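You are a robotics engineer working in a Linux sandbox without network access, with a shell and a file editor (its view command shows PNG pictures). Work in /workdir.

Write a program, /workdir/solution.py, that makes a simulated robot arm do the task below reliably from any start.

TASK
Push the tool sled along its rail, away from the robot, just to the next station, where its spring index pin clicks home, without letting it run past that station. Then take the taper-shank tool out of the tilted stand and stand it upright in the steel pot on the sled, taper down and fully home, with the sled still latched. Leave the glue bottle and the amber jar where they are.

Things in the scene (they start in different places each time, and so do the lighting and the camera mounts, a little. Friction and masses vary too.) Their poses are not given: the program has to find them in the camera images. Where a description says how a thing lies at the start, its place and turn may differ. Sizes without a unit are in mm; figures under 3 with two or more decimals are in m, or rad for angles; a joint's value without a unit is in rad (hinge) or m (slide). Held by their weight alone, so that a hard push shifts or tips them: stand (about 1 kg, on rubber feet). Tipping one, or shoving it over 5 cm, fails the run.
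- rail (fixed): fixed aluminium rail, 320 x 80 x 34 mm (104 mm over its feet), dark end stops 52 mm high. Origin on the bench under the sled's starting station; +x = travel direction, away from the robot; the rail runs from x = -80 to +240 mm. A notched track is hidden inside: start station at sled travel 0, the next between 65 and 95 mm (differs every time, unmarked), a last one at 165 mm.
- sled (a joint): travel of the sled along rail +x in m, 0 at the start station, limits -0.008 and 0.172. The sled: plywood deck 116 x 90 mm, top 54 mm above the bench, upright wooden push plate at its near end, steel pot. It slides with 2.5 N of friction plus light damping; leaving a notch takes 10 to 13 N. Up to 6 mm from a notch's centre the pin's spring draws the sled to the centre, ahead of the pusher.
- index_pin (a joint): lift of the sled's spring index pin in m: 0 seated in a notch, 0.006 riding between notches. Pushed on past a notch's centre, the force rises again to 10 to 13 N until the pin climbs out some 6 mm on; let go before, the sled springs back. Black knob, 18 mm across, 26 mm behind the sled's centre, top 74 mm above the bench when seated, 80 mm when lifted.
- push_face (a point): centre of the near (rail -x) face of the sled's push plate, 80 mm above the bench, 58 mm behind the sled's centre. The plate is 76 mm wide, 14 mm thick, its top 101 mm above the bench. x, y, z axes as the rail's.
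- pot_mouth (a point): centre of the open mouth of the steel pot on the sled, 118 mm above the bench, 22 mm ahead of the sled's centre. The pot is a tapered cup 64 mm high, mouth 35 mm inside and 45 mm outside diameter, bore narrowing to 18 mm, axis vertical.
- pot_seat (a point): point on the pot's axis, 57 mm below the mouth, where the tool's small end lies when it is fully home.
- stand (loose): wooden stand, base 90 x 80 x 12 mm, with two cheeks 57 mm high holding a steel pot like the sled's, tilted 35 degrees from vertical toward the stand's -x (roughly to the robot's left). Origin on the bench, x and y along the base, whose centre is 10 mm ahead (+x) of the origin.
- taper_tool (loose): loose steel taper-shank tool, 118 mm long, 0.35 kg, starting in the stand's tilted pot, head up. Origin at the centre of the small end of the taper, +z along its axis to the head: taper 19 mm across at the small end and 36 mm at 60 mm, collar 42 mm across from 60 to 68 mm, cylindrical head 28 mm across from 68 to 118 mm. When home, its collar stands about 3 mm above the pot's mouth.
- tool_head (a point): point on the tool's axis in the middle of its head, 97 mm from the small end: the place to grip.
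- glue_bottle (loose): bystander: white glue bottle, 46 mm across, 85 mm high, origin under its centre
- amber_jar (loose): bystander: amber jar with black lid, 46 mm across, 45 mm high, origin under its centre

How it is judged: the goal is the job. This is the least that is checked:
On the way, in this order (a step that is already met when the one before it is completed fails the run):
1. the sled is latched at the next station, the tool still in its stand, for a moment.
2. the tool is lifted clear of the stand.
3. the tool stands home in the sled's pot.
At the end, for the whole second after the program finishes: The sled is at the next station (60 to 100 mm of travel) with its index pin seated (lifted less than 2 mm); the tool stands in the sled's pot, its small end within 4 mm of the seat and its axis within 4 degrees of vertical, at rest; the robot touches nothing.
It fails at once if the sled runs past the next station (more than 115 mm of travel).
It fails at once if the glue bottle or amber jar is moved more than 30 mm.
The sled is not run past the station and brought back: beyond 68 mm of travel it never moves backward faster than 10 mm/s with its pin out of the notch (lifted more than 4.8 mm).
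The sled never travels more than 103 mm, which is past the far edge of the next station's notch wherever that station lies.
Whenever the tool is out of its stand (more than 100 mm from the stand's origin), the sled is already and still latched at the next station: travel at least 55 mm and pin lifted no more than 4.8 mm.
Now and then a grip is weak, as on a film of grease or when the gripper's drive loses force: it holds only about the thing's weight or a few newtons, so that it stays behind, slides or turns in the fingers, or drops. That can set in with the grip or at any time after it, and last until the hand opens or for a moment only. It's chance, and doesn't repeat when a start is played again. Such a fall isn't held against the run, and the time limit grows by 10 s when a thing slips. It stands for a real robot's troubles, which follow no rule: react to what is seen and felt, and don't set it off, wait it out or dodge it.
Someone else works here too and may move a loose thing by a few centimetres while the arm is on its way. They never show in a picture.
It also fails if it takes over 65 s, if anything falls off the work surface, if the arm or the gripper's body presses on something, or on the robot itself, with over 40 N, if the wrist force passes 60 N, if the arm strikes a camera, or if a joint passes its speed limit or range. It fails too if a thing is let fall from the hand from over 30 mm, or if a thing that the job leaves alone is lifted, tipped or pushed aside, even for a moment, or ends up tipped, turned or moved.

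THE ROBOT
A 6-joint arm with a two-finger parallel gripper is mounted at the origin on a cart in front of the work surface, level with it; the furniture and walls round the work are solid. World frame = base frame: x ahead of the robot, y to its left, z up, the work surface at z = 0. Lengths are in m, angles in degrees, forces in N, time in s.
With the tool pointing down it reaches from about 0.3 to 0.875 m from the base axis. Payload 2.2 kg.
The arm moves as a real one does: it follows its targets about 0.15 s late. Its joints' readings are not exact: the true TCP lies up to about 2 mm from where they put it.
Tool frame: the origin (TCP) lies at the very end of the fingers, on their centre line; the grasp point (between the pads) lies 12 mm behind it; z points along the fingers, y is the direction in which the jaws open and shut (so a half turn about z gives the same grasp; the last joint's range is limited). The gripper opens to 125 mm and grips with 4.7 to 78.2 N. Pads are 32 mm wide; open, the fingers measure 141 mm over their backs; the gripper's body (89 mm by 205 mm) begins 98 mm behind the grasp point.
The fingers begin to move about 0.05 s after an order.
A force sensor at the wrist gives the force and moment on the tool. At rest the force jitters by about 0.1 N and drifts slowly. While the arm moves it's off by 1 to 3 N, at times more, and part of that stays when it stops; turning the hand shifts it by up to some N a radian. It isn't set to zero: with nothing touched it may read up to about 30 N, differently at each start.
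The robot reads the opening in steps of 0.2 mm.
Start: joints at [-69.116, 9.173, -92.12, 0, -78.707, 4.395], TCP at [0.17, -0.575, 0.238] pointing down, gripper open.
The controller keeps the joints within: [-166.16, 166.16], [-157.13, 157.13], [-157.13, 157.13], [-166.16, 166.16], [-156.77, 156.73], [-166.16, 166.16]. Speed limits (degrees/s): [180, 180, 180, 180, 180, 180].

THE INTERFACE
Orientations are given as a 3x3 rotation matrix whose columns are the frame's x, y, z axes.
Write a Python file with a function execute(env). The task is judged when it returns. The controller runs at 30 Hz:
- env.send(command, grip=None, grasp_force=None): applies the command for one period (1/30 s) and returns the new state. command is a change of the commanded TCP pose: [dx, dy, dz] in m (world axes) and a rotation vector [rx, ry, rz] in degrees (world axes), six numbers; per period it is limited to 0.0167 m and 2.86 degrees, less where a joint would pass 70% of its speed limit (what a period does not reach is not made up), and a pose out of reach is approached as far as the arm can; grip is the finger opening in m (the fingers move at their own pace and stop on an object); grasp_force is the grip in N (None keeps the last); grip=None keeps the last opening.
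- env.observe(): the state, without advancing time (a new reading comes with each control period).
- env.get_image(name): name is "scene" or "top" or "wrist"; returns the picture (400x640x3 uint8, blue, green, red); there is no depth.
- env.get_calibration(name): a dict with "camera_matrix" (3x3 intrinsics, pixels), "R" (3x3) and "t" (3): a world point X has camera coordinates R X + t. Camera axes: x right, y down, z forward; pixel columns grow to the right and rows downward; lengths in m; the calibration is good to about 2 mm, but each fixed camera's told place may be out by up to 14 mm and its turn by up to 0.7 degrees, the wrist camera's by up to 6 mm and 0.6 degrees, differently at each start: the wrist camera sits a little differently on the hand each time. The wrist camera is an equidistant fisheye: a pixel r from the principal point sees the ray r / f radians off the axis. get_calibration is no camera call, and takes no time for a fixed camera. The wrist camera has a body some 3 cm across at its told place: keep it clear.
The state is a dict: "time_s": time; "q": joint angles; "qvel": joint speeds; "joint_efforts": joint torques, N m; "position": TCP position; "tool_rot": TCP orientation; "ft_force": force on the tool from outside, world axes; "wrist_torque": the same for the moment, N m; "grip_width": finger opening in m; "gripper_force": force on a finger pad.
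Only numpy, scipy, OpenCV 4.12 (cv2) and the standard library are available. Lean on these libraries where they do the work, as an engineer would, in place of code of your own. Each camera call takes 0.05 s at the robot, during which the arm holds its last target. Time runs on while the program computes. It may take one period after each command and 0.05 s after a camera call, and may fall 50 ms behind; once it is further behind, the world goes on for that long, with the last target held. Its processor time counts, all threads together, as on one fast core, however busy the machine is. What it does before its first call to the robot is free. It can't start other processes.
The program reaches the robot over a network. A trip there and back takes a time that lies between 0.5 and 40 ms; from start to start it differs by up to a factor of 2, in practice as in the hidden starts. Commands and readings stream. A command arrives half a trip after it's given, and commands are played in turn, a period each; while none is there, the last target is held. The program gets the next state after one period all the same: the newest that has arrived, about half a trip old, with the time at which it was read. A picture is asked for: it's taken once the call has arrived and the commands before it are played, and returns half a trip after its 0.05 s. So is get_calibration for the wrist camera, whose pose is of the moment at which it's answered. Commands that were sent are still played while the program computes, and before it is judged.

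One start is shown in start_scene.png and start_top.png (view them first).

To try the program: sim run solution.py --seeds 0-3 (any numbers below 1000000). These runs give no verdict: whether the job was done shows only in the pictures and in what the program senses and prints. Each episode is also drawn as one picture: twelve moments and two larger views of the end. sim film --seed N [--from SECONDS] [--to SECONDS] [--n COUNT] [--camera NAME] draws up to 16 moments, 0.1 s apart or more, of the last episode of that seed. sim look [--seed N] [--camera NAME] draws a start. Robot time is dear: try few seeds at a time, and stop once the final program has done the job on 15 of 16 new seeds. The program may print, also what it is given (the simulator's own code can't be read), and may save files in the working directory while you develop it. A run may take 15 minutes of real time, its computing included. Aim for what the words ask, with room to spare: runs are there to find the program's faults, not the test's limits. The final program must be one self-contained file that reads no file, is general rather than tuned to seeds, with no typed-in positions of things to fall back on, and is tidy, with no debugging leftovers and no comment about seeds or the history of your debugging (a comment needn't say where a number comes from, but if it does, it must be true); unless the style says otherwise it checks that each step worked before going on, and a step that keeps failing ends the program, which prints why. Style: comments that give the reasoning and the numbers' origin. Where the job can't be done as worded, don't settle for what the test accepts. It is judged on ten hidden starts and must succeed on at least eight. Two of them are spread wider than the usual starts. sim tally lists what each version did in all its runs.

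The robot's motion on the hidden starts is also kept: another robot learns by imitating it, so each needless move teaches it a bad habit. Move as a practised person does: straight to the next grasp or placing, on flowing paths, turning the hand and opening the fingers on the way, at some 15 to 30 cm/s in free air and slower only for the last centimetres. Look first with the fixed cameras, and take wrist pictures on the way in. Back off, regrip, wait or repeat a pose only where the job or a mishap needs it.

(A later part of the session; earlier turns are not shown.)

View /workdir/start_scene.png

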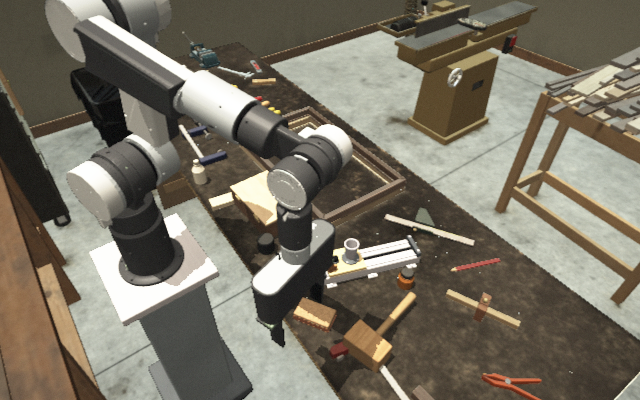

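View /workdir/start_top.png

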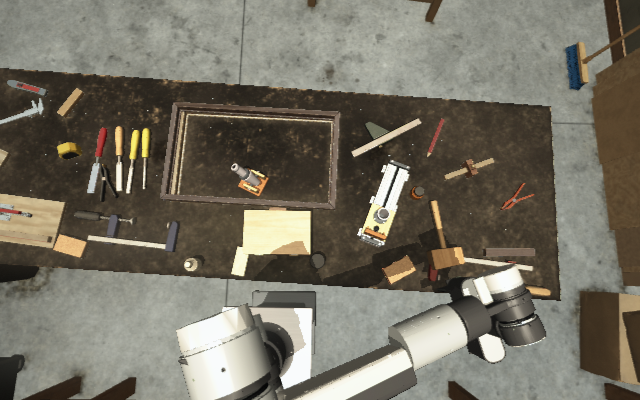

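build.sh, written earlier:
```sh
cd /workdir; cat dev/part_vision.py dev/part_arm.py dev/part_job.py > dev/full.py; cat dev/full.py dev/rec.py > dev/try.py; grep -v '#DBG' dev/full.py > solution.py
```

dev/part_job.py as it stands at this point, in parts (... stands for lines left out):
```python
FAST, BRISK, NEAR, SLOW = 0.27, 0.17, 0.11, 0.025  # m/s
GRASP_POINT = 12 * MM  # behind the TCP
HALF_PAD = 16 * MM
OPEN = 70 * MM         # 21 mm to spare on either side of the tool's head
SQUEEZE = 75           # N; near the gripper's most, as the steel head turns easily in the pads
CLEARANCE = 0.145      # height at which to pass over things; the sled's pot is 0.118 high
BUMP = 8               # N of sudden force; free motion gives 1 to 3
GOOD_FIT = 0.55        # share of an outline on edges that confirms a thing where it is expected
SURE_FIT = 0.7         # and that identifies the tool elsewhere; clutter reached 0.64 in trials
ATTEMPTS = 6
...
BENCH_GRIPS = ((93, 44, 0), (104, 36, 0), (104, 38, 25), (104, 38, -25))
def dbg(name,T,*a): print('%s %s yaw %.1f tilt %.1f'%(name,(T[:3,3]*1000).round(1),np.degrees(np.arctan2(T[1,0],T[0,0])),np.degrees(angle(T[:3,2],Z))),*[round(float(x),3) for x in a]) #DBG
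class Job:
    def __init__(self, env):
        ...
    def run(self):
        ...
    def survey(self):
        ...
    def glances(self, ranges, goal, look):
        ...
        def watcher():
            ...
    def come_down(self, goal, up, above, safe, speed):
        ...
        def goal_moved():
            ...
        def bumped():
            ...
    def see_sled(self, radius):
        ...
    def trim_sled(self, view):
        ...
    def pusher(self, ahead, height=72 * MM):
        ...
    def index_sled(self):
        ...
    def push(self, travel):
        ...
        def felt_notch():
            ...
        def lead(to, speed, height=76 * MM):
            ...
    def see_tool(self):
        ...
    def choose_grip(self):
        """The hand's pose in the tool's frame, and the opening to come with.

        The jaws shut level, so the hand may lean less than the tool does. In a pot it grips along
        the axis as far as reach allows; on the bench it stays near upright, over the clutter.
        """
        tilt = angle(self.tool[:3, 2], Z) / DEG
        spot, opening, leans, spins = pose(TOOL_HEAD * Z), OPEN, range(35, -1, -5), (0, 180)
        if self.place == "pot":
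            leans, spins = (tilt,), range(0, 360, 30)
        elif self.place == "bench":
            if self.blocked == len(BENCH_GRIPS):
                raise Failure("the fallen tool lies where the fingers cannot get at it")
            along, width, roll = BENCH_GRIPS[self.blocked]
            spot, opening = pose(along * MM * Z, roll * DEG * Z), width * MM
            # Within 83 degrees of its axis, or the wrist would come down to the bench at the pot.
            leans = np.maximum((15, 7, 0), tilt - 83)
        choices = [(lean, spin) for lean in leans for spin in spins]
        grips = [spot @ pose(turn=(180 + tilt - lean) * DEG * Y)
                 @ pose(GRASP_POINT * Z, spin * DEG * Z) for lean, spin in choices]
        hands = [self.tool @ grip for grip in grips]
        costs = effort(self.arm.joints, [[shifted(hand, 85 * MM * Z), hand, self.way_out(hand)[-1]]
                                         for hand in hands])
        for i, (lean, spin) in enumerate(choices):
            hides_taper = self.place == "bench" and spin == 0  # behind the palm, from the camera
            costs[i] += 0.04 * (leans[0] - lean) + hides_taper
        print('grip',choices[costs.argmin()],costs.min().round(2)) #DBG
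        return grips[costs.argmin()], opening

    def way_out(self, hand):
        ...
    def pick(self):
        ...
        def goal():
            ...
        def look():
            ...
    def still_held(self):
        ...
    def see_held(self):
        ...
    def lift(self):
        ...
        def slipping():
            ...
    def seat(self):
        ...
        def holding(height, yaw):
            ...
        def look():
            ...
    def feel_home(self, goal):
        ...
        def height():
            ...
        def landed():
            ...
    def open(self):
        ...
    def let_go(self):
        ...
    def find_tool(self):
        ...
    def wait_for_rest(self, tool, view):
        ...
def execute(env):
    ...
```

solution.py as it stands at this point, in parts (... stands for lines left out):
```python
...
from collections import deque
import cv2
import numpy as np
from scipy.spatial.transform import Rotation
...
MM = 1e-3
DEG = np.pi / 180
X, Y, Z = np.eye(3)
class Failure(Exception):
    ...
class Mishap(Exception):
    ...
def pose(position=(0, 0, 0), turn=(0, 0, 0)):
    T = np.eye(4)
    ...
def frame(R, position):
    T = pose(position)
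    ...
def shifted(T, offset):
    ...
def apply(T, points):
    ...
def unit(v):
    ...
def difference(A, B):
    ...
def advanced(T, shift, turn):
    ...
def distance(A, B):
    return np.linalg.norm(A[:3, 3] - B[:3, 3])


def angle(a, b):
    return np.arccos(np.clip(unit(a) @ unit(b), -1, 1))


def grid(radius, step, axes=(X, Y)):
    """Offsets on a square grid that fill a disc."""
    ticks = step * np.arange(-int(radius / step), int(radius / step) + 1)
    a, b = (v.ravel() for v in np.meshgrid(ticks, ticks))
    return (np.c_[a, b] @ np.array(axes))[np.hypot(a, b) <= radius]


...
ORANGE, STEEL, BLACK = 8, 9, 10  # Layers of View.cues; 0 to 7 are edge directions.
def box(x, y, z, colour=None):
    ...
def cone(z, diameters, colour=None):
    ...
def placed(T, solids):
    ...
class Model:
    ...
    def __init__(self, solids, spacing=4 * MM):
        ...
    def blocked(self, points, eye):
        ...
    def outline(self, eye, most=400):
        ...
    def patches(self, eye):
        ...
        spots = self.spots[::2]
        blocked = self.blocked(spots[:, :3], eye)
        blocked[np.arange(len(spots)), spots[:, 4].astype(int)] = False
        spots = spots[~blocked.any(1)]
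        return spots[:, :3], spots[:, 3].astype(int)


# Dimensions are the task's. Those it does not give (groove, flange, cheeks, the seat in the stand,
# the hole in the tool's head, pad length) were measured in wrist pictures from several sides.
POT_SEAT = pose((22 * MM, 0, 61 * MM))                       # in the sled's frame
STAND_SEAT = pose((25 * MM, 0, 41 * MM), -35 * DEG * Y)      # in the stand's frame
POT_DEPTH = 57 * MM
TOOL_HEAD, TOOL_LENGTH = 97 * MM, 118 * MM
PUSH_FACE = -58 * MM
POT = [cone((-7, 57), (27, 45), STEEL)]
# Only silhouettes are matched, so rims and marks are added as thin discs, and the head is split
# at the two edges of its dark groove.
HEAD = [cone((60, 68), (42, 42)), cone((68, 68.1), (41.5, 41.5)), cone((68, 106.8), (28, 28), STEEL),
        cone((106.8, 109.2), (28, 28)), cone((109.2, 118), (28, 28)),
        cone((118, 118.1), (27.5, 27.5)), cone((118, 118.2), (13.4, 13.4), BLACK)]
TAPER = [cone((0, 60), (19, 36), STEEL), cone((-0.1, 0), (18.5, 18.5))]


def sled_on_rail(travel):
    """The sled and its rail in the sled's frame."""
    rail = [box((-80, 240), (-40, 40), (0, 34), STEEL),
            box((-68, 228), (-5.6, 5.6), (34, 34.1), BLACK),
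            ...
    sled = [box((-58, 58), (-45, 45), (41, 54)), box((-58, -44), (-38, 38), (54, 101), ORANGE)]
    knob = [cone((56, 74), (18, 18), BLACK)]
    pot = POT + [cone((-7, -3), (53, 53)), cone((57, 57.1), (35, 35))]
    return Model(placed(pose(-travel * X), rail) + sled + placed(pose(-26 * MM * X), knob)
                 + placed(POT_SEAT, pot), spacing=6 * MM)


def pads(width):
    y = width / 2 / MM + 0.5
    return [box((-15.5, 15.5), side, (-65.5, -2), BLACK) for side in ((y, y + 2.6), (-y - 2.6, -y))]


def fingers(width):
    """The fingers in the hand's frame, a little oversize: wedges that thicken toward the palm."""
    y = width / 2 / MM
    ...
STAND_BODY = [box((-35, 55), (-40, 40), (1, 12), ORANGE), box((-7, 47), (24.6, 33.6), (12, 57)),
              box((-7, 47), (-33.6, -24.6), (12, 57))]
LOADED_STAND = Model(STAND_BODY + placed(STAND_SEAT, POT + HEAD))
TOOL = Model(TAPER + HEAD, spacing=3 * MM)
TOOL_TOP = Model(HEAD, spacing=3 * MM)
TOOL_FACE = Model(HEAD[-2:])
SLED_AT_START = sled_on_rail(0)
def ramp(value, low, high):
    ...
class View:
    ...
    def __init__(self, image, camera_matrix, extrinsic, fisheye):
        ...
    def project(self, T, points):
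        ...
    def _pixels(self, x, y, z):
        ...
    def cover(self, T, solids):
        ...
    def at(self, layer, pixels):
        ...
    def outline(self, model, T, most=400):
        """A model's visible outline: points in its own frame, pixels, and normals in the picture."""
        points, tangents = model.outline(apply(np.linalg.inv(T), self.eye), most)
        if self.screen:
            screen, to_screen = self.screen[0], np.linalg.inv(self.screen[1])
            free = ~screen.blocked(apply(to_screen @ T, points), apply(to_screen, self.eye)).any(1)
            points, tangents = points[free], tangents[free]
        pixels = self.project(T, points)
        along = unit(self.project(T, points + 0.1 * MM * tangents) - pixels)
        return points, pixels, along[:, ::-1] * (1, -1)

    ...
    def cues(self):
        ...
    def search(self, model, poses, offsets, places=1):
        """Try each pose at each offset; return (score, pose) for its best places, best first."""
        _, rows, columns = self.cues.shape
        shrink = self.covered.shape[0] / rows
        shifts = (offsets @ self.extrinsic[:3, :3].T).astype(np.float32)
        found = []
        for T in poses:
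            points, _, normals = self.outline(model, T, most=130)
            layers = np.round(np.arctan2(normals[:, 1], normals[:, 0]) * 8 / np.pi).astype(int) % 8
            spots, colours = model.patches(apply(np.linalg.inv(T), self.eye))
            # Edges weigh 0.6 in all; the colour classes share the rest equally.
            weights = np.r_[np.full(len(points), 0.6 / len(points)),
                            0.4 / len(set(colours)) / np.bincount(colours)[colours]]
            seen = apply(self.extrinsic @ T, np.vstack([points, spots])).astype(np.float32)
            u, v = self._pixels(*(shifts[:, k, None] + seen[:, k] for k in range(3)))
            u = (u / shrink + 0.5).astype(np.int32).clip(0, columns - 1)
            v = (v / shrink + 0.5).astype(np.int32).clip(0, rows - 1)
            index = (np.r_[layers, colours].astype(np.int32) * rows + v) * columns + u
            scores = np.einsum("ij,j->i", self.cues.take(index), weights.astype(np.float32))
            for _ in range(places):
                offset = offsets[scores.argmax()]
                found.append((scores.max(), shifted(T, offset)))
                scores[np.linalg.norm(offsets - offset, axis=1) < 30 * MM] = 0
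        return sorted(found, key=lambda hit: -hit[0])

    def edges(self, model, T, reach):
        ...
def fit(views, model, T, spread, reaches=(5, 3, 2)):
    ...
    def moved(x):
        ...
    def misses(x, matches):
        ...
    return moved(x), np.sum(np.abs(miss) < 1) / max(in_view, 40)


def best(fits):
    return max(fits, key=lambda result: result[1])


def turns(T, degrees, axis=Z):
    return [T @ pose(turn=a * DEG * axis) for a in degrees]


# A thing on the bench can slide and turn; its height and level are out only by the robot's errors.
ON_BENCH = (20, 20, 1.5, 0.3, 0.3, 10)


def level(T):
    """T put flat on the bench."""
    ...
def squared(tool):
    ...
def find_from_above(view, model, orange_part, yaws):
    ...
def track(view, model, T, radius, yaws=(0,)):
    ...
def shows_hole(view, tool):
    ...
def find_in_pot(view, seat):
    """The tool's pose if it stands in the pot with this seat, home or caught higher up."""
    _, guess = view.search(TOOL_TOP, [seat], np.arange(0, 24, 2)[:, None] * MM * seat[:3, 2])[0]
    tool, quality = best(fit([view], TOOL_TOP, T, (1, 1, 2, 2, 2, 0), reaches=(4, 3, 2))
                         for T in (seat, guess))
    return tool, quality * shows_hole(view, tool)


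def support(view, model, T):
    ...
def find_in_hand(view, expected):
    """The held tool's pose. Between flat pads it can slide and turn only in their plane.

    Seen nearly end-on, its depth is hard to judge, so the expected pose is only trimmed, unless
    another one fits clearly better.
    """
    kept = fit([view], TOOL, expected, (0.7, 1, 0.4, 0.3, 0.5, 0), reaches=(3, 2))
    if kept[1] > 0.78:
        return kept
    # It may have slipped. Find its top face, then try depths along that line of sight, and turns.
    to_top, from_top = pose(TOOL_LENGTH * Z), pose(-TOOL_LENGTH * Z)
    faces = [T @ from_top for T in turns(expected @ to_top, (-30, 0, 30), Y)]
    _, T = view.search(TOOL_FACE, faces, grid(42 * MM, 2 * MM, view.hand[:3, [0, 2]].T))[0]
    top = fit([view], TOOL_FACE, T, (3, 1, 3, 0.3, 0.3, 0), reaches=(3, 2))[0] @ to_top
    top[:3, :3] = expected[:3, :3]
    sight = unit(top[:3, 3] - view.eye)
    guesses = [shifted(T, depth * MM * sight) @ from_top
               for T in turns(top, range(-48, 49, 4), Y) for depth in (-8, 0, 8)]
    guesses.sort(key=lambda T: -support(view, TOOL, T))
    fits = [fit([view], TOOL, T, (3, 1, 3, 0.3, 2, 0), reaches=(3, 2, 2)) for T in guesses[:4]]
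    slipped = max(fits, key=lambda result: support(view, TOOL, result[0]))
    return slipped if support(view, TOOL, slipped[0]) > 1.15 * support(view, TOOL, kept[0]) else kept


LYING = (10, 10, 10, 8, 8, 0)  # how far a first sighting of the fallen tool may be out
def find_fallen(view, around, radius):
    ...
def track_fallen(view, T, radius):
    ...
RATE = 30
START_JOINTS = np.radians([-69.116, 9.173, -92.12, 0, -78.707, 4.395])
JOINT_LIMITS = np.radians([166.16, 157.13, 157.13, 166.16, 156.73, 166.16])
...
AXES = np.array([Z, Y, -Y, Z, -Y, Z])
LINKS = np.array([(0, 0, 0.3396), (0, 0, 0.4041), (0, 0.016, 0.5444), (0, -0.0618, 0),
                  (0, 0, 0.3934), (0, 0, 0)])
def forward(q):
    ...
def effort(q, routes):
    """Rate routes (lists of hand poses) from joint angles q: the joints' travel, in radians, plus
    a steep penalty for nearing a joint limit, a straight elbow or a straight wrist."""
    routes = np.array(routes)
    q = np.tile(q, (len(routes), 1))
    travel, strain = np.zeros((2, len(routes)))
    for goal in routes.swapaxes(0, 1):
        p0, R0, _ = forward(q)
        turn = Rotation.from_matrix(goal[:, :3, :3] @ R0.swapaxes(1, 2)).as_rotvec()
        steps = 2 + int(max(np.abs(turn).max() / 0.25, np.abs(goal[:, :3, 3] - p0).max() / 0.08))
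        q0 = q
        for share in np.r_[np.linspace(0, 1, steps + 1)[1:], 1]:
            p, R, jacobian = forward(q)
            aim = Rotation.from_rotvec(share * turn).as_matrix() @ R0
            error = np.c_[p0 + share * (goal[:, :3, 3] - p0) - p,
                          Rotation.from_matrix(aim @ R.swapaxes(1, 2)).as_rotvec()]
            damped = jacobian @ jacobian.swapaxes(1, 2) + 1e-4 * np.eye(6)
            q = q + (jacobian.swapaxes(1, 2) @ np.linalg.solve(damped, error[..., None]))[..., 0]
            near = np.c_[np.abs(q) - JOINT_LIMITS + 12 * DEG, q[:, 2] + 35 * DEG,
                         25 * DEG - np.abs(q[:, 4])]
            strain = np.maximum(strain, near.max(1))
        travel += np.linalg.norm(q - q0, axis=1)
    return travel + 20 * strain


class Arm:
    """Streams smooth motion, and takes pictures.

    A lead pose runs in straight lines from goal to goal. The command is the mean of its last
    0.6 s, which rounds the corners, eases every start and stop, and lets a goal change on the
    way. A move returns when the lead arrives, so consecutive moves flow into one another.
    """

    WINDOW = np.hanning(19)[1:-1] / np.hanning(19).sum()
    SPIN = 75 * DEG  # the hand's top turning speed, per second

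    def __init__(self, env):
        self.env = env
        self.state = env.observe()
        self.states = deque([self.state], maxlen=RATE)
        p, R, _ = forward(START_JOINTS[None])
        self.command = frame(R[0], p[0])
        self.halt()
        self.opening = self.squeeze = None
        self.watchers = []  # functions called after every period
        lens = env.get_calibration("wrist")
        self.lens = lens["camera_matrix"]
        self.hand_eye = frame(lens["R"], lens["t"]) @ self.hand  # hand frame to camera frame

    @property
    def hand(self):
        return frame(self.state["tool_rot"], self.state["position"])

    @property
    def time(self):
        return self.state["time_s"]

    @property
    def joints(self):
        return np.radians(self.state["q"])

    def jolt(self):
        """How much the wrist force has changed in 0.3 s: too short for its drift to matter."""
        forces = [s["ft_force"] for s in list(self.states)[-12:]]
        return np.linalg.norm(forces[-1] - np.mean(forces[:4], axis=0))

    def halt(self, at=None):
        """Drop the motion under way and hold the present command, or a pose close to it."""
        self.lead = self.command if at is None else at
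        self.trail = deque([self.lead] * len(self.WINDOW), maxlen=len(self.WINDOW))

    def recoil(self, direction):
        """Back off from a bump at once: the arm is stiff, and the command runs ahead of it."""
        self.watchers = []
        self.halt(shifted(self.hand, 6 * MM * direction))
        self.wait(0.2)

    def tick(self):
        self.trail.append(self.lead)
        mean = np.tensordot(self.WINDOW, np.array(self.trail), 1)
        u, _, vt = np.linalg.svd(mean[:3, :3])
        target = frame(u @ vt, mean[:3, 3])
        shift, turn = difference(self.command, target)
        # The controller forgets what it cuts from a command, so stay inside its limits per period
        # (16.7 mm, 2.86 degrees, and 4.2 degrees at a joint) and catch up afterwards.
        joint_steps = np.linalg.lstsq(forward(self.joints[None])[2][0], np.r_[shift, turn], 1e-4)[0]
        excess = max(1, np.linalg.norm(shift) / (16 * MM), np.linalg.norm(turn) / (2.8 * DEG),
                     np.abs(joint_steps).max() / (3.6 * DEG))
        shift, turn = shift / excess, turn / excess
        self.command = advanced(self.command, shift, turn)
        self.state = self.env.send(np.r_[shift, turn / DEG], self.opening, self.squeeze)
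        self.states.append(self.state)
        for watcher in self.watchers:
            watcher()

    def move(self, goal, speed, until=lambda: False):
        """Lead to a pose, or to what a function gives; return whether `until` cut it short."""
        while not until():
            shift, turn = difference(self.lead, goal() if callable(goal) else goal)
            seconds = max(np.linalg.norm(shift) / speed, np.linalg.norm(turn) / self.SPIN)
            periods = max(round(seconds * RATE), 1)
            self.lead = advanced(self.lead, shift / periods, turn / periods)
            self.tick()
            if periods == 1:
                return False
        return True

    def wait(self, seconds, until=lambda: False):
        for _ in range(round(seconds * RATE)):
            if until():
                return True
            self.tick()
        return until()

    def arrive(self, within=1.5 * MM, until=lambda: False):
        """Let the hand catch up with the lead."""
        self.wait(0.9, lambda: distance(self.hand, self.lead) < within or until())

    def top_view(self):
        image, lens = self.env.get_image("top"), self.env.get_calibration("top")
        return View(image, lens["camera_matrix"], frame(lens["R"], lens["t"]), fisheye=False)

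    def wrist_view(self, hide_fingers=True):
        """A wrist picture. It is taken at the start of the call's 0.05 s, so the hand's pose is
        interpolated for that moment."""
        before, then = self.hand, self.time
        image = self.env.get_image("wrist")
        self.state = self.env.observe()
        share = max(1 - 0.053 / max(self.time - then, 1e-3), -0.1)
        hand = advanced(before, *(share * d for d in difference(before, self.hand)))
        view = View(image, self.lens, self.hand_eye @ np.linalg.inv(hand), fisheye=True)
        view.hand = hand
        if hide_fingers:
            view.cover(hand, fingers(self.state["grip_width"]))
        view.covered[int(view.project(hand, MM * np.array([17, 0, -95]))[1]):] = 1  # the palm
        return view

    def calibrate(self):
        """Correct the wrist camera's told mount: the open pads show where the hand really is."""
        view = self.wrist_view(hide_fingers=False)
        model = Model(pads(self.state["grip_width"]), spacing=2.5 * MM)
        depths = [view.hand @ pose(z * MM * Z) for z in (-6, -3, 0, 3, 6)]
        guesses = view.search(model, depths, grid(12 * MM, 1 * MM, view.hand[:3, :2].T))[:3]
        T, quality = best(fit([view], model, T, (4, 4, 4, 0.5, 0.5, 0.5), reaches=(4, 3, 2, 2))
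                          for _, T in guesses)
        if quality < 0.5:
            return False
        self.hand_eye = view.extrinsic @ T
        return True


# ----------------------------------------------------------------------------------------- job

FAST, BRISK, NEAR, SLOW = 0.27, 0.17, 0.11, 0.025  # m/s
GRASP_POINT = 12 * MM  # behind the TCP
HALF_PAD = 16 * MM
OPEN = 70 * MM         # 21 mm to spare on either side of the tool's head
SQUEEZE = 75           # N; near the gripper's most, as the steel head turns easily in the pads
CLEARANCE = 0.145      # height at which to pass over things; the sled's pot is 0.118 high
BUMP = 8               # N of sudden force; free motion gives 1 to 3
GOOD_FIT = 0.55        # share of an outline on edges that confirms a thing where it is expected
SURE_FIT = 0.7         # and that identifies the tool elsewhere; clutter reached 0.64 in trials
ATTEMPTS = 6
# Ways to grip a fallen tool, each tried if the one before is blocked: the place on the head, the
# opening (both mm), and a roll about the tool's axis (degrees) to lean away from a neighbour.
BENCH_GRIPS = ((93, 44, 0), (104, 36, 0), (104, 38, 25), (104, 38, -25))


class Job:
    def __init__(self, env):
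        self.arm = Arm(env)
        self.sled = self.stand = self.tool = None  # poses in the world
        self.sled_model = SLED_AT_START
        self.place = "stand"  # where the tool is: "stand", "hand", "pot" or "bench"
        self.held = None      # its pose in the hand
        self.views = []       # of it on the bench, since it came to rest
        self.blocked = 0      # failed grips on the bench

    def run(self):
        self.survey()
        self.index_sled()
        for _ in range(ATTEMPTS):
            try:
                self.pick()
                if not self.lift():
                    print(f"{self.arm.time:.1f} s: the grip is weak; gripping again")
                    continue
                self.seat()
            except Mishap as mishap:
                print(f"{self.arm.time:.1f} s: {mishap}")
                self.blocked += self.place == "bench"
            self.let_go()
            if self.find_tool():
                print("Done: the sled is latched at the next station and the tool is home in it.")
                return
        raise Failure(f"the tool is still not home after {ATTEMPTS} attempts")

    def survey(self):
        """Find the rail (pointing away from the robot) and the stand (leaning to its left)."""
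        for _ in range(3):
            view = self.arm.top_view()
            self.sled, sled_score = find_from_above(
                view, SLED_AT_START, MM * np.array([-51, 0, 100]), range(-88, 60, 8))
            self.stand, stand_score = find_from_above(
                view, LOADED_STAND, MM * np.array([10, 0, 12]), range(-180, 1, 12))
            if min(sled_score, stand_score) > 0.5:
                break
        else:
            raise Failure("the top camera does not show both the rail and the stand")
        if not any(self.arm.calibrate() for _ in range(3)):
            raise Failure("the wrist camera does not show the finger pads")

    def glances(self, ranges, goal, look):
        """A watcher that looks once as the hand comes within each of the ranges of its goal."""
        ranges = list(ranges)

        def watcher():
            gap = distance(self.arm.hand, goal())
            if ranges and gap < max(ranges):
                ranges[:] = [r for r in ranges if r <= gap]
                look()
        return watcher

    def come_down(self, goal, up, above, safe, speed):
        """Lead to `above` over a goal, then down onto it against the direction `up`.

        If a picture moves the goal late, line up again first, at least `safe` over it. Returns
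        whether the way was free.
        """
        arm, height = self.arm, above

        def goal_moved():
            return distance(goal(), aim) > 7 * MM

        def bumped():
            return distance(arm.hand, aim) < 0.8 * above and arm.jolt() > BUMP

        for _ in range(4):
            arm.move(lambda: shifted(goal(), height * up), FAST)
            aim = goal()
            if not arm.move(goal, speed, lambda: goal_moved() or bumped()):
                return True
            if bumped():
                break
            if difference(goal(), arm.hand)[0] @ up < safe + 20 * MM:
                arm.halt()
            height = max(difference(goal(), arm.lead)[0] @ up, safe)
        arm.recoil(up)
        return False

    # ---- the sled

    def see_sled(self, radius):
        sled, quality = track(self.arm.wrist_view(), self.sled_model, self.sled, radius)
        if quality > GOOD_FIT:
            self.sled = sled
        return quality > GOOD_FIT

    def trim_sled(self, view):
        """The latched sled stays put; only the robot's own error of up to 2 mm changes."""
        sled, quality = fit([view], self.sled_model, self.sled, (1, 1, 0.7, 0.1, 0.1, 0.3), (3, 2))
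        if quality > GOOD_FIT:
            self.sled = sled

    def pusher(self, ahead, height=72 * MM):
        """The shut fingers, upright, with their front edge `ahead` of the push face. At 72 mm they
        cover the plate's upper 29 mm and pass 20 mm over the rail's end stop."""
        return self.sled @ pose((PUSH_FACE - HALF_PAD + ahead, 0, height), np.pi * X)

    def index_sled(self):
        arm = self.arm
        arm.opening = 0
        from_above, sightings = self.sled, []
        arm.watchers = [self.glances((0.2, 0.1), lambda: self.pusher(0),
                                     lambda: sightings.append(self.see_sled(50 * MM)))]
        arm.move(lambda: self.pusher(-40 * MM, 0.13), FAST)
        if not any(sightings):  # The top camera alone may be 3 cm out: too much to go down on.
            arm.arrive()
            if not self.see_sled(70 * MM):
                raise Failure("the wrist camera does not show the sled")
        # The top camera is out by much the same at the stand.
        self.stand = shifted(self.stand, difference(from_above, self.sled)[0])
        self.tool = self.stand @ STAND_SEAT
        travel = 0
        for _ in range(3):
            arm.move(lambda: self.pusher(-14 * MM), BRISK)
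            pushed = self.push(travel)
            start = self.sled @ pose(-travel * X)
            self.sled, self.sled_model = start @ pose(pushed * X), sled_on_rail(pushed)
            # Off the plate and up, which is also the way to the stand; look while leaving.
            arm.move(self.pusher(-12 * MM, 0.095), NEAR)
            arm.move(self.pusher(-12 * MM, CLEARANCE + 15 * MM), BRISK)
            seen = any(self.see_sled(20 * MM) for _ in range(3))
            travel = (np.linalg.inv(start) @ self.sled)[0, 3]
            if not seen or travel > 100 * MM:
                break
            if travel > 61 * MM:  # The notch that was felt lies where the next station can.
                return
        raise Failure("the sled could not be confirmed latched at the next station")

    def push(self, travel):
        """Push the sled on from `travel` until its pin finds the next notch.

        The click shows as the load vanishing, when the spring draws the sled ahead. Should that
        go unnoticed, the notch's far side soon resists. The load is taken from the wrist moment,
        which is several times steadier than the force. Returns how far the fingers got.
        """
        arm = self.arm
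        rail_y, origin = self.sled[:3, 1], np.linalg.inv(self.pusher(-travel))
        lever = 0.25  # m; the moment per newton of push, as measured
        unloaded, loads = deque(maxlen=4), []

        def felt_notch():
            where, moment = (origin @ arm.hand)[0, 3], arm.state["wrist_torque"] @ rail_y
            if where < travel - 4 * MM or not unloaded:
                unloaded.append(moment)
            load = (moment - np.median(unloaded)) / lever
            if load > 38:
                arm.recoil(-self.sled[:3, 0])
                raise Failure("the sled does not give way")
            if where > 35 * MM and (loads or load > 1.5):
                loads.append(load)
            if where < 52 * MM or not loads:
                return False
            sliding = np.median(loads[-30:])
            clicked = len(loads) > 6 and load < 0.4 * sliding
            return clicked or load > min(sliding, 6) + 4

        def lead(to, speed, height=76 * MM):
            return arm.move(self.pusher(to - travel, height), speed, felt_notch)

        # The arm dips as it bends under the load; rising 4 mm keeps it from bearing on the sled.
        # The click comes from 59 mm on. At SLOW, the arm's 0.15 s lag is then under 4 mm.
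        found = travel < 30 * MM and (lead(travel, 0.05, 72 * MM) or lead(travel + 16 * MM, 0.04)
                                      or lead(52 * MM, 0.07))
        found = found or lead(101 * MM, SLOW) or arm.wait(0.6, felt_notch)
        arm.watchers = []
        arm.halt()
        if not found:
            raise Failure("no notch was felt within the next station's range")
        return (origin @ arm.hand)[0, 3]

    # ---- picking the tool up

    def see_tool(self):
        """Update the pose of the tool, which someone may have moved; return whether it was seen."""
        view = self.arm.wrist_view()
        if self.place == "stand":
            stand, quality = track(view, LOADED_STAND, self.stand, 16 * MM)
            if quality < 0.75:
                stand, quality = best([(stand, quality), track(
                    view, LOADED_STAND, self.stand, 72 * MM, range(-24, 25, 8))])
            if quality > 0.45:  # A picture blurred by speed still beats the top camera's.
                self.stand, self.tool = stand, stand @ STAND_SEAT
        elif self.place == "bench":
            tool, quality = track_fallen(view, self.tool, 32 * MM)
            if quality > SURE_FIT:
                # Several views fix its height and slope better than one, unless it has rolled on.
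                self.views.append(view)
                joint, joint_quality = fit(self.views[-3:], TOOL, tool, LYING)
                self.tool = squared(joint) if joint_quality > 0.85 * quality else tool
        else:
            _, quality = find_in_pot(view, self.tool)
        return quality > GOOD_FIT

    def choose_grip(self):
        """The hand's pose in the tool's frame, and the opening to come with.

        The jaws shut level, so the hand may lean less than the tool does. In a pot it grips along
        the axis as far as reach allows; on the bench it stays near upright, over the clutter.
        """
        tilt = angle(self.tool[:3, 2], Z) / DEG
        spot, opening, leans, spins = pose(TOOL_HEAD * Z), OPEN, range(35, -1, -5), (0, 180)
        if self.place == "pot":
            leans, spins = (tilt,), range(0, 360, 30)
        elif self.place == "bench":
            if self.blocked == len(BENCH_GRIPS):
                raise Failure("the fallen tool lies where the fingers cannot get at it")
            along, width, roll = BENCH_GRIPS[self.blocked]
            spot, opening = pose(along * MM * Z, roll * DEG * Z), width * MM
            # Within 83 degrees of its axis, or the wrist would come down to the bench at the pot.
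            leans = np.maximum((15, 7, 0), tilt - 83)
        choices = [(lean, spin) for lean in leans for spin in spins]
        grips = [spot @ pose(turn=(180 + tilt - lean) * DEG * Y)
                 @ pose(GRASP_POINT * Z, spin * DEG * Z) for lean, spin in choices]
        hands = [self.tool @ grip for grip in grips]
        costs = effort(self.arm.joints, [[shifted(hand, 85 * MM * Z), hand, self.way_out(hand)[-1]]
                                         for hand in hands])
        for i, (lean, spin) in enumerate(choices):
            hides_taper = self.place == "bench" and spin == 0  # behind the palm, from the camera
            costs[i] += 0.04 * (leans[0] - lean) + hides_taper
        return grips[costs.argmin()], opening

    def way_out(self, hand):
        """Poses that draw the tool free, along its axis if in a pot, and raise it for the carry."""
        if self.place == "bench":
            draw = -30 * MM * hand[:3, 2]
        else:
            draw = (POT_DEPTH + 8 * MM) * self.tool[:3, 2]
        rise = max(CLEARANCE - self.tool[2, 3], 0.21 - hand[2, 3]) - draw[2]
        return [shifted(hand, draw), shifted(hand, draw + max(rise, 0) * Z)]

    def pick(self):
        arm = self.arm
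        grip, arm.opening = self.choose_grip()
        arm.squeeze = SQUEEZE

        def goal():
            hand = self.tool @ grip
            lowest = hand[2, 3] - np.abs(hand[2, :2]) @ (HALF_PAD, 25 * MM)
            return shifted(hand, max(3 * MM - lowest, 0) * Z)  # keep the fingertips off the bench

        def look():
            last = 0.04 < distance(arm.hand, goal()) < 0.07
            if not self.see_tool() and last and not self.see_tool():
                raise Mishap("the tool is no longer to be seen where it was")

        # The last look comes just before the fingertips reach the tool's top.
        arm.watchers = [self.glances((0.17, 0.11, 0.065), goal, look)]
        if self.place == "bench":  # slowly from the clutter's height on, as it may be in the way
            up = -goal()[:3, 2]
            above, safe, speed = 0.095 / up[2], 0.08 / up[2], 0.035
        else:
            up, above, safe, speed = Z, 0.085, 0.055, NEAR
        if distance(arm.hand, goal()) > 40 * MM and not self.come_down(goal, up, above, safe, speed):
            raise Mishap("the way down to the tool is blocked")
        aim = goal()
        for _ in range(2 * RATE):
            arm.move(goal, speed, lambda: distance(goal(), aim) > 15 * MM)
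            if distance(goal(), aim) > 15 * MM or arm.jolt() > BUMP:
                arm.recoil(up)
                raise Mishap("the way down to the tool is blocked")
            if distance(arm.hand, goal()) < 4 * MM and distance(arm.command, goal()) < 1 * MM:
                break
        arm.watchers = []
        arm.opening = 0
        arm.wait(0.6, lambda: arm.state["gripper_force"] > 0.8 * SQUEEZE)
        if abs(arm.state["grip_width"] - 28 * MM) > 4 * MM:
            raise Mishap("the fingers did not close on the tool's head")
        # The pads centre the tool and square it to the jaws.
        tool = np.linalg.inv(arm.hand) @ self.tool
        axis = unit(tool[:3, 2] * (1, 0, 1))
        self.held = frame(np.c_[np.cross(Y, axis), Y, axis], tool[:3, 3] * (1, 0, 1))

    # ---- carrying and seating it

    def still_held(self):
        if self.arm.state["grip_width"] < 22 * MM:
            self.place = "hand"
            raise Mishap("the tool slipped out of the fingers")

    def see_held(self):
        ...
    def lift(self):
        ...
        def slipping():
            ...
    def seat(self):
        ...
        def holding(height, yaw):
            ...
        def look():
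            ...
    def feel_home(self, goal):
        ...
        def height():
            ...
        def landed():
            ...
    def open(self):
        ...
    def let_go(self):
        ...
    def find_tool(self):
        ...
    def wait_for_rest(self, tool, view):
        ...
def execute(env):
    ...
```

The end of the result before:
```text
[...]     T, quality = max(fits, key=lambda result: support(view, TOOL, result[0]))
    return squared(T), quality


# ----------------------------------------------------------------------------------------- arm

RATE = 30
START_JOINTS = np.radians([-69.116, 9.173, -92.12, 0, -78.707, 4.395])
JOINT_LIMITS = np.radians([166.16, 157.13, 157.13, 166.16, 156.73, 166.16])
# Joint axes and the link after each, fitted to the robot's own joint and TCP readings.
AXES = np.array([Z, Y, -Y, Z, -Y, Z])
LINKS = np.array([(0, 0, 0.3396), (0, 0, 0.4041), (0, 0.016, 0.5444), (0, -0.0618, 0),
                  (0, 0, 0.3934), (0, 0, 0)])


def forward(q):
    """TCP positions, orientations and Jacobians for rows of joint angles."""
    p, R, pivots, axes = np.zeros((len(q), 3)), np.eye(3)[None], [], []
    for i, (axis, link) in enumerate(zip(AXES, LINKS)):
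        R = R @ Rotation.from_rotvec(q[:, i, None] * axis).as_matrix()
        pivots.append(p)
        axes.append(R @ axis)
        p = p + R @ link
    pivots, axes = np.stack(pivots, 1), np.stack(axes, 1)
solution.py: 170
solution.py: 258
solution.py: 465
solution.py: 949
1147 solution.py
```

```bash
cd /workdir; python3 - <<'E'
s=open('dev/part_job.py').read()
s=s.replace('''                self.pick()
                if not self.lift():
                    print(f"{self.arm.time:.1f} s: the grip is weak; gripping again")
                    continue
                self.seat()
''','''                self.pick()
                if self.head_down():
                    self.lay_flat()
                elif self.lift():
                    self.seat()
                else:
                    print(f"{self.arm.time:.1f} s: the grip is weak; gripping again")
                    continue
''')
s=s.replace('''            leans = np.maximum((15, 7, 0), tilt - 83)
''','''            leans = (15, 7, 0) if self.head_down() else np.maximum((15, 7, 0), tilt - 83)
''')
s=s.replace('''        print('grip',choices''','''        if self.place == "bench" and costs.min() > 10:  # some 20 degrees into a joint's margin
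            raise Failure("the fallen tool lies out of the arm's reach")
        print('grip',choices''')
s=s.replace('''    def choose_grip(self):''','''    def head_down(self):
        """Whether the fallen tool is propped so steeply that no upright hand could seat it."""
        return self.place == "bench" and angle(self.tool[:3, 2], Z) > 108 * DEG

    def choose_grip(self):''')
s=s.replace('''    # ---- carrying and seating it
''','''    def lay_flat(self):
        """Draw a propped tool off its support by the head, lightly enough for it to pivot."""
        arm = self.arm
        arm.squeeze = 15
        away = unit(self.tool[:3, 2] * (1, 1, 0))
        if arm.move(shifted(arm.lead, 60 * MM * away + 5 * MM * Z), 0.04, lambda: arm.jolt() > BUMP):
            arm.recoil(-away)
        arm.arrive(3 * MM)

    # ---- carrying and seating it
''')
s=s.replace('''        if arm.move(shifted(arm.lead, 60 * MM * away + 5 * MM * Z), 0.04, lambda: arm.jolt() > BUMP):
''','''        goal = shifted(arm.lead, 60 * MM * away + 5 * MM * Z)
        if arm.move(goal, 0.04, lambda: arm.jolt() > BUMP):
''')
s=s.replace('''        if distance(arm.hand, goal()) > 40 * MM and not self.come_down(goal, up, above, safe, speed):
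''','''        around_it = distance(arm.hand, goal()) < 40 * MM  # still, after a weak grip
        if not (around_it or self.come_down(goal, up, above, safe, speed)):
''')
s=s.replace('''            if self.blocked == len(BENCH_GRIPS):''','''            if self.blocked >= len(BENCH_GRIPS):''')
open('dev/part_job.py','w').write(s)
s=open('dev/part_vision.py').read()
s=s.replace('''HEAD = [cone((60, 68), (42, 42)), cone((68, 68.1), (41.5, 41.5)), cone((68, 106.8), (28, 28), STEEL),
        cone((106.8, 109.2), (28, 28)), cone((109.2, 118), (28, 28)),
        cone((118, 118.1), (27.5, 27.5)), cone((118, 118.2), (13.4, 13.4), BLACK)]''','''HEAD = [cone((60, 68), (42, 42)), cone((68, 68.1), (41.5, 41.5)),
        cone((68, 106.8), (28, 28), STEEL), cone((106.8, 109.2), (28, 28)),
        cone((109.2, 118), (28, 28)), cone((118, 118.1), (27.5, 27.5)),
        cone((118, 118.2), (13.4, 13.4), BLACK)]''')
s=s.replace('"""A model\'s visible outline: points in its own frame, pixels, and normals in the picture."""','"""A model\'s visible outline: points in its own frame, their pixels and normals."""')
s=s.replace('''    slipped = max(fits, key=lambda result: support(view, TOOL, result[0]))
    return slipped if support(view, TOOL, slipped[0]) > 1.15 * support(view, TOOL, kept[0]) else kept
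''','''    slipped = max(fits, key=lambda result: support(view, TOOL, result[0]))
    clearly_better = support(view, TOOL, slipped[0]) > 1.15 * support(view, TOOL, kept[0])
    return slipped if clearly_better else kept
''')
s=s.replace('''np.r_[np.full(len(points), 0.6 / len(points)),
                            0.4 / len(set(colours)) / np.bincount(colours)[colours]]''','''np.r_[np.full(len(points), 0.6) / len(points),
                            0.4 / (len(set(colours)) * np.bincount(colours)[colours])]''')
s=s.replace('''# Dimensions are the task's. Those it does not give (groove, flange, cheeks, the seat in the stand,
# the hole in the tool's head, pad length) were measured in wrist pictures from several sides.''','''# Dimensions are the task's. Those it does not give (such as the grooves, the pot's flange, the
# cheeks, the seat in the stand, the hole in the tool's head, the pads) come from wrist pictures.''')
s=s.replace('''def pads(width):
''','''def pads(width):
    """The black finger pads in the hand's frame, as the wrist camera sees them."""
''')
s=s.replace('''    """The tool's pose if it stands in the pot with this seat, home or caught higher up."""''','''    """The tool's pose and fit, if it stands in the pot with this seat, home or caught higher up."""''')
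s=s.replace('''def grid(radius''','''def turns(T, degrees, axis=Z):
    """T turned about one of its own axes by each of the angles."""
    return [T @ pose(turn=a * DEG * axis) for a in degrees]


def grid(radius''').replace('''def turns(T, degrees, axis=Z):
    return [T @ pose(turn=a * DEG * axis) for a in degrees]


''','')
open('dev/part_vision.py','w').write(s)
E
sh dev/build.sh; wc -l dev/part_*.py; grep -o '^ *def [a-z_]*' solution.py | sort | uniq -d; awk 'length>100{print FILENAME": "FNR}' solution.py
F="grep -v -e ^.....\[ -e ^....cal -e top.s -e ^....sled -e drawn -e click -e ^....stand -e ^....pushed"
sim run dev/try_inject.py --seeds 22 | $F; sed -n '/^def effort/,/^class Job/p' solution.py
```

```text
  176 dev/part_arm.py
  511 dev/part_job.py
  502 dev/part_vision.py
 1189 total
        def look
    def __init__
    def outline
seed 22: ran (21.44 s, 0.47 s of it while the program computed)
  peaks (forces smoothed over 0.04 s; joint_speed as a share of its limit): {'wrist_N': 22.51, 'joint_speed': 0.26}
  printed:
    INJ drop 0.82 0.2
    grip (35, 0) 2.2
    gripped 9.05 0.026989 75.04438195377588
    held [ 7.   0.  99.9] yaw -180.0 tilt 176.6 0.808 9.608 59.309
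    9.7 s: the tool slipped out of the fingers
    in stand [-0.2  0.1 -0.7] yaw 0.0 tilt 0.3 0.767 10.942
    grip (35, 0) 0.53
    gripped 12.64 0.026989 75.05413580685854
    held [ 0.8 -0.  85.5] yaw 180.0 tilt 179.5 0.736 13.2 74.999
    yaw 180 1.93
    held [ 0.7 -0.  85.5] yaw -180.0 tilt 179.6 0.887 15.725 75.0
    held [ 0.6  0.  85.6] yaw -180.0 tilt 179.8 0.83 16.408 75.0
    16.6 s: the tool did not meet its seat; lining it up again
    held [13.4  0.4 86.2] yaw 180.0 tilt 171.9 0.802 17.2 75.0
    held [13.5  0.3 86.2] yaw 180.0 tilt 171.9 0.793 17.825 75.0
    tip [-0.5 -0.  -0.5] yaw 180.0 tilt 0.0 19.058
    in pot [ 0.1 -0.1  0.3] yaw -0.0 tilt 0.3 0.924 20.142
    Done: the sled is latched at the next station and the tool is home in it.
    data/run_31_263.pkl
1 run
def effort(q, routes):
    """Rate routes (lists of hand poses) from joint angles q: the joints' travel, in radians, plus
    a steep penalty for nearing a joint limit, a straight elbow or a straight wrist."""
    routes = np.array(routes)
    q = np.tile(q, (len(routes), 1))
    travel, strain = np.zeros((2, len(routes)))
    for goal in routes.swapaxes(0, 1):
        p0, R0, _ = forward(q)
        turn = Rotation.from_matrix(goal[:, :3, :3] @ R0.swapaxes(1, 2)).as_rotvec()
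        steps = 2 + int(max(np.abs(turn).max() / 0.25, np.abs(goal[:, :3, 3] - p0).max() / 0.08))
        q0 = q
        for share in np.r_[np.linspace(0, 1, steps + 1)[1:], 1]:
            p, R, jacobian = forward(q)
            aim = Rotation.from_rotvec(share * turn).as_matrix() @ R0
            error = np.c_[p0 + share * (goal[:, :3, 3] - p0) - p,
                          Rotation.from_matrix(aim @ R.swapaxes(1, 2)).as_rotvec()]
            damped = jacobian @ jacobian.swapaxes(1, 2) + 1e-4 * np.eye(6)
            q = q + (jacobian.swapaxes(1, 2) @ np.linalg.solve(damped, error[..., None]))[..., 0]
            near = np.c_[np.abs(q) - JOINT_LIMITS + 12 * DEG, q[:, 2] + 35 * DEG,
                         25 * DEG - np.abs(q[:, 4])]
            strain = np.maximum(strain, near.max(1))
        travel += np.linalg.norm(q - q0, axis=1)
    return travel + 20 * strain


class Arm:
    """Streams smooth motion, and takes pictures.

    A lead pose runs in straight lines from goal to goal. The command is the mean of its last
    0.6 s, which rounds the corners, eases every start and stop, and lets a goal change on the
    way. A move returns when the lead arrives, so consecutive moves flow into one another.
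    """

    WINDOW = np.hanning(19)[1:-1] / np.hanning(19).sum()
    SPIN = 75 * DEG  # the hand's top turning speed, per second

    def __init__(self, env):
        self.env = env
        self.state = env.observe()
        self.states = deque([self.state], maxlen=RATE)
        p, R, _ = forward(START_JOINTS[None])
        self.command = frame(R[0], p[0])
        self.halt()
        self.opening = self.squeeze = None
        self.watchers = []  # functions called after every period
        lens = env.get_calibration("wrist")
        self.lens = lens["camera_matrix"]
        self.hand_eye = frame(lens["R"], lens["t"]) @ self.hand  # hand frame to camera frame

    @property
    def hand(self):
        return frame(self.state["tool_rot"], self.state["position"])

    @property
    def time(self):
        return self.state["time_s"]

    @property
    def joints(self):
        return np.radians(self.state["q"])

    def jolt(self):
        """How much the wrist force has changed in 0.3 s: too short for its drift to matter."""
        forces = [s["ft_force"] for s in list(self.states)[-12:]]
        return np.linalg.norm(forces[-1] - np.mean(forces[:4], axis=0))

    def halt(self, at=None):
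        """Drop the motion under way and hold the present command, or a pose close to it."""
        self.lead = self.command if at is None else at
        self.trail = deque([self.lead] * len(self.WINDOW), maxlen=len(self.WINDOW))

    def recoil(self, direction):
        """Back off from a bump at once: the arm is stiff, and the command runs ahead of it."""
        self.watchers = []
        self.halt(shifted(self.hand, 6 * MM * direction))
        self.wait(0.2)

    def tick(self):
        self.trail.append(self.lead)
        mean = np.tensordot(self.WINDOW, np.array(self.trail), 1)
        u, _, vt = np.linalg.svd(mean[:3, :3])
        target = frame(u @ vt, mean[:3, 3])
        shift, turn = difference(self.command, target)
        # The controller forgets what it cuts from a command, so stay inside its limits per period
        # (16.7 mm, 2.86 degrees, and 4.2 degrees at a joint) and catch up afterwards.
        joint_steps = np.linalg.lstsq(forward(self.joints[None])[2][0], np.r_[shift, turn], 1e-4)[0]
        excess = max(1, np.linalg.norm(shift) / (16 * MM), np.linalg.norm(turn) / (2.8 * DEG),
                     np.abs(joint_steps).max() / (3.6 * DEG))
        shift, turn = shift / excess, turn / excess
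        self.command = advanced(self.command, shift, turn)
        self.state = self.env.send(np.r_[shift, turn / DEG], self.opening, self.squeeze)
        self.states.append(self.state)
        for watcher in self.watchers:
            watcher()

    def move(self, goal, speed, until=lambda: False):
        """Lead to a pose, or to what a function gives; return whether `until` cut it short."""
        while not until():
            shift, turn = difference(self.lead, goal() if callable(goal) else goal)
            seconds = max(np.linalg.norm(shift) / speed, np.linalg.norm(turn) / self.SPIN)
            periods = max(round(seconds * RATE), 1)
            self.lead = advanced(self.lead, shift / periods, turn / periods)
            self.tick()
            if periods == 1:
                return False
        return True

    def wait(self, seconds, until=lambda: False):
        for _ in range(round(seconds * RATE)):
            if until():
                return True
            self.tick()
        return until()

    def arrive(self, within=1.5 * MM, until=lambda: False):
        """Let the hand catch up with the lead."""
        self.wait(0.9, lambda: distance(self.hand, self.lead) < within or until())

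    def top_view(self):
        image, lens = self.env.get_image("top"), self.env.get_calibration("top")
        return View(image, lens["camera_matrix"], frame(lens["R"], lens["t"]), fisheye=False)

    def wrist_view(self, hide_fingers=True):
        """A wrist picture. It is taken at the start of the call's 0.05 s, so the hand's pose is
        interpolated for that moment."""
        before, then = self.hand, self.time
        image = self.env.get_image("wrist")
        self.state = self.env.observe()
        share = max(1 - 0.053 / max(self.time - then, 1e-3), -0.1)
        hand = advanced(before, *(share * d for d in difference(before, self.hand)))
        view = View(image, self.lens, self.hand_eye @ np.linalg.inv(hand), fisheye=True)
        view.hand = hand
        if hide_fingers:
            view.cover(hand, fingers(self.state["grip_width"]))
        view.covered[int(view.project(hand, MM * np.array([17, 0, -95]))[1]):] = 1  # the palm
        return view

    def calibrate(self):
        """Correct the wrist camera's told mount: the open pads show where the hand really is."""
        view = self.wrist_view(hide_fingers=False)
        model = Model(pads(self.state["grip_width"]), spacing=2.5 * MM)
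        depths = [view.hand @ pose(z * MM * Z) for z in (-6, -3, 0, 3, 6)]
        guesses = view.search(model, depths, grid(12 * MM, 1 * MM, view.hand[:3, :2].T))[:3]
        T, quality = best(fit([view], model, T, (4, 4, 4, 0.5, 0.5, 0.5), reaches=(4, 3, 2, 2))
                          for _, T in guesses)
        if quality < 0.5:
            return False
        self.hand_eye = view.extrinsic @ T
        return True


# ----------------------------------------------------------------------------------------- job

FAST, BRISK, NEAR, SLOW = 0.27, 0.17, 0.11, 0.025  # m/s
GRASP_POINT = 12 * MM  # behind the TCP
HALF_PAD = 16 * MM
OPEN = 70 * MM         # 21 mm to spare on either side of the tool's head
SQUEEZE = 75           # N; near the gripper's most, as the steel head turns easily in the pads
CLEARANCE = 0.145      # height at which to pass over things; the sled's pot is 0.118 high
BUMP = 8               # N of sudden force; free motion gives 1 to 3
GOOD_FIT = 0.55        # share of an outline on edges that confirms a thing where it is expected
SURE_FIT = 0.7         # and that identifies the tool elsewhere; clutter reached 0.64 in trials
ATTEMPTS = 6
# Ways to grip a fallen tool, each tried if the one before is blocked: the place on the head, the
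# opening (both mm), and a roll about the tool's axis (degrees) to lean away from a neighbour.
BENCH_GRIPS = ((93, 44, 0), (104, 36, 0), (104, 38, 25), (104, 38, -25))


class Job:
```

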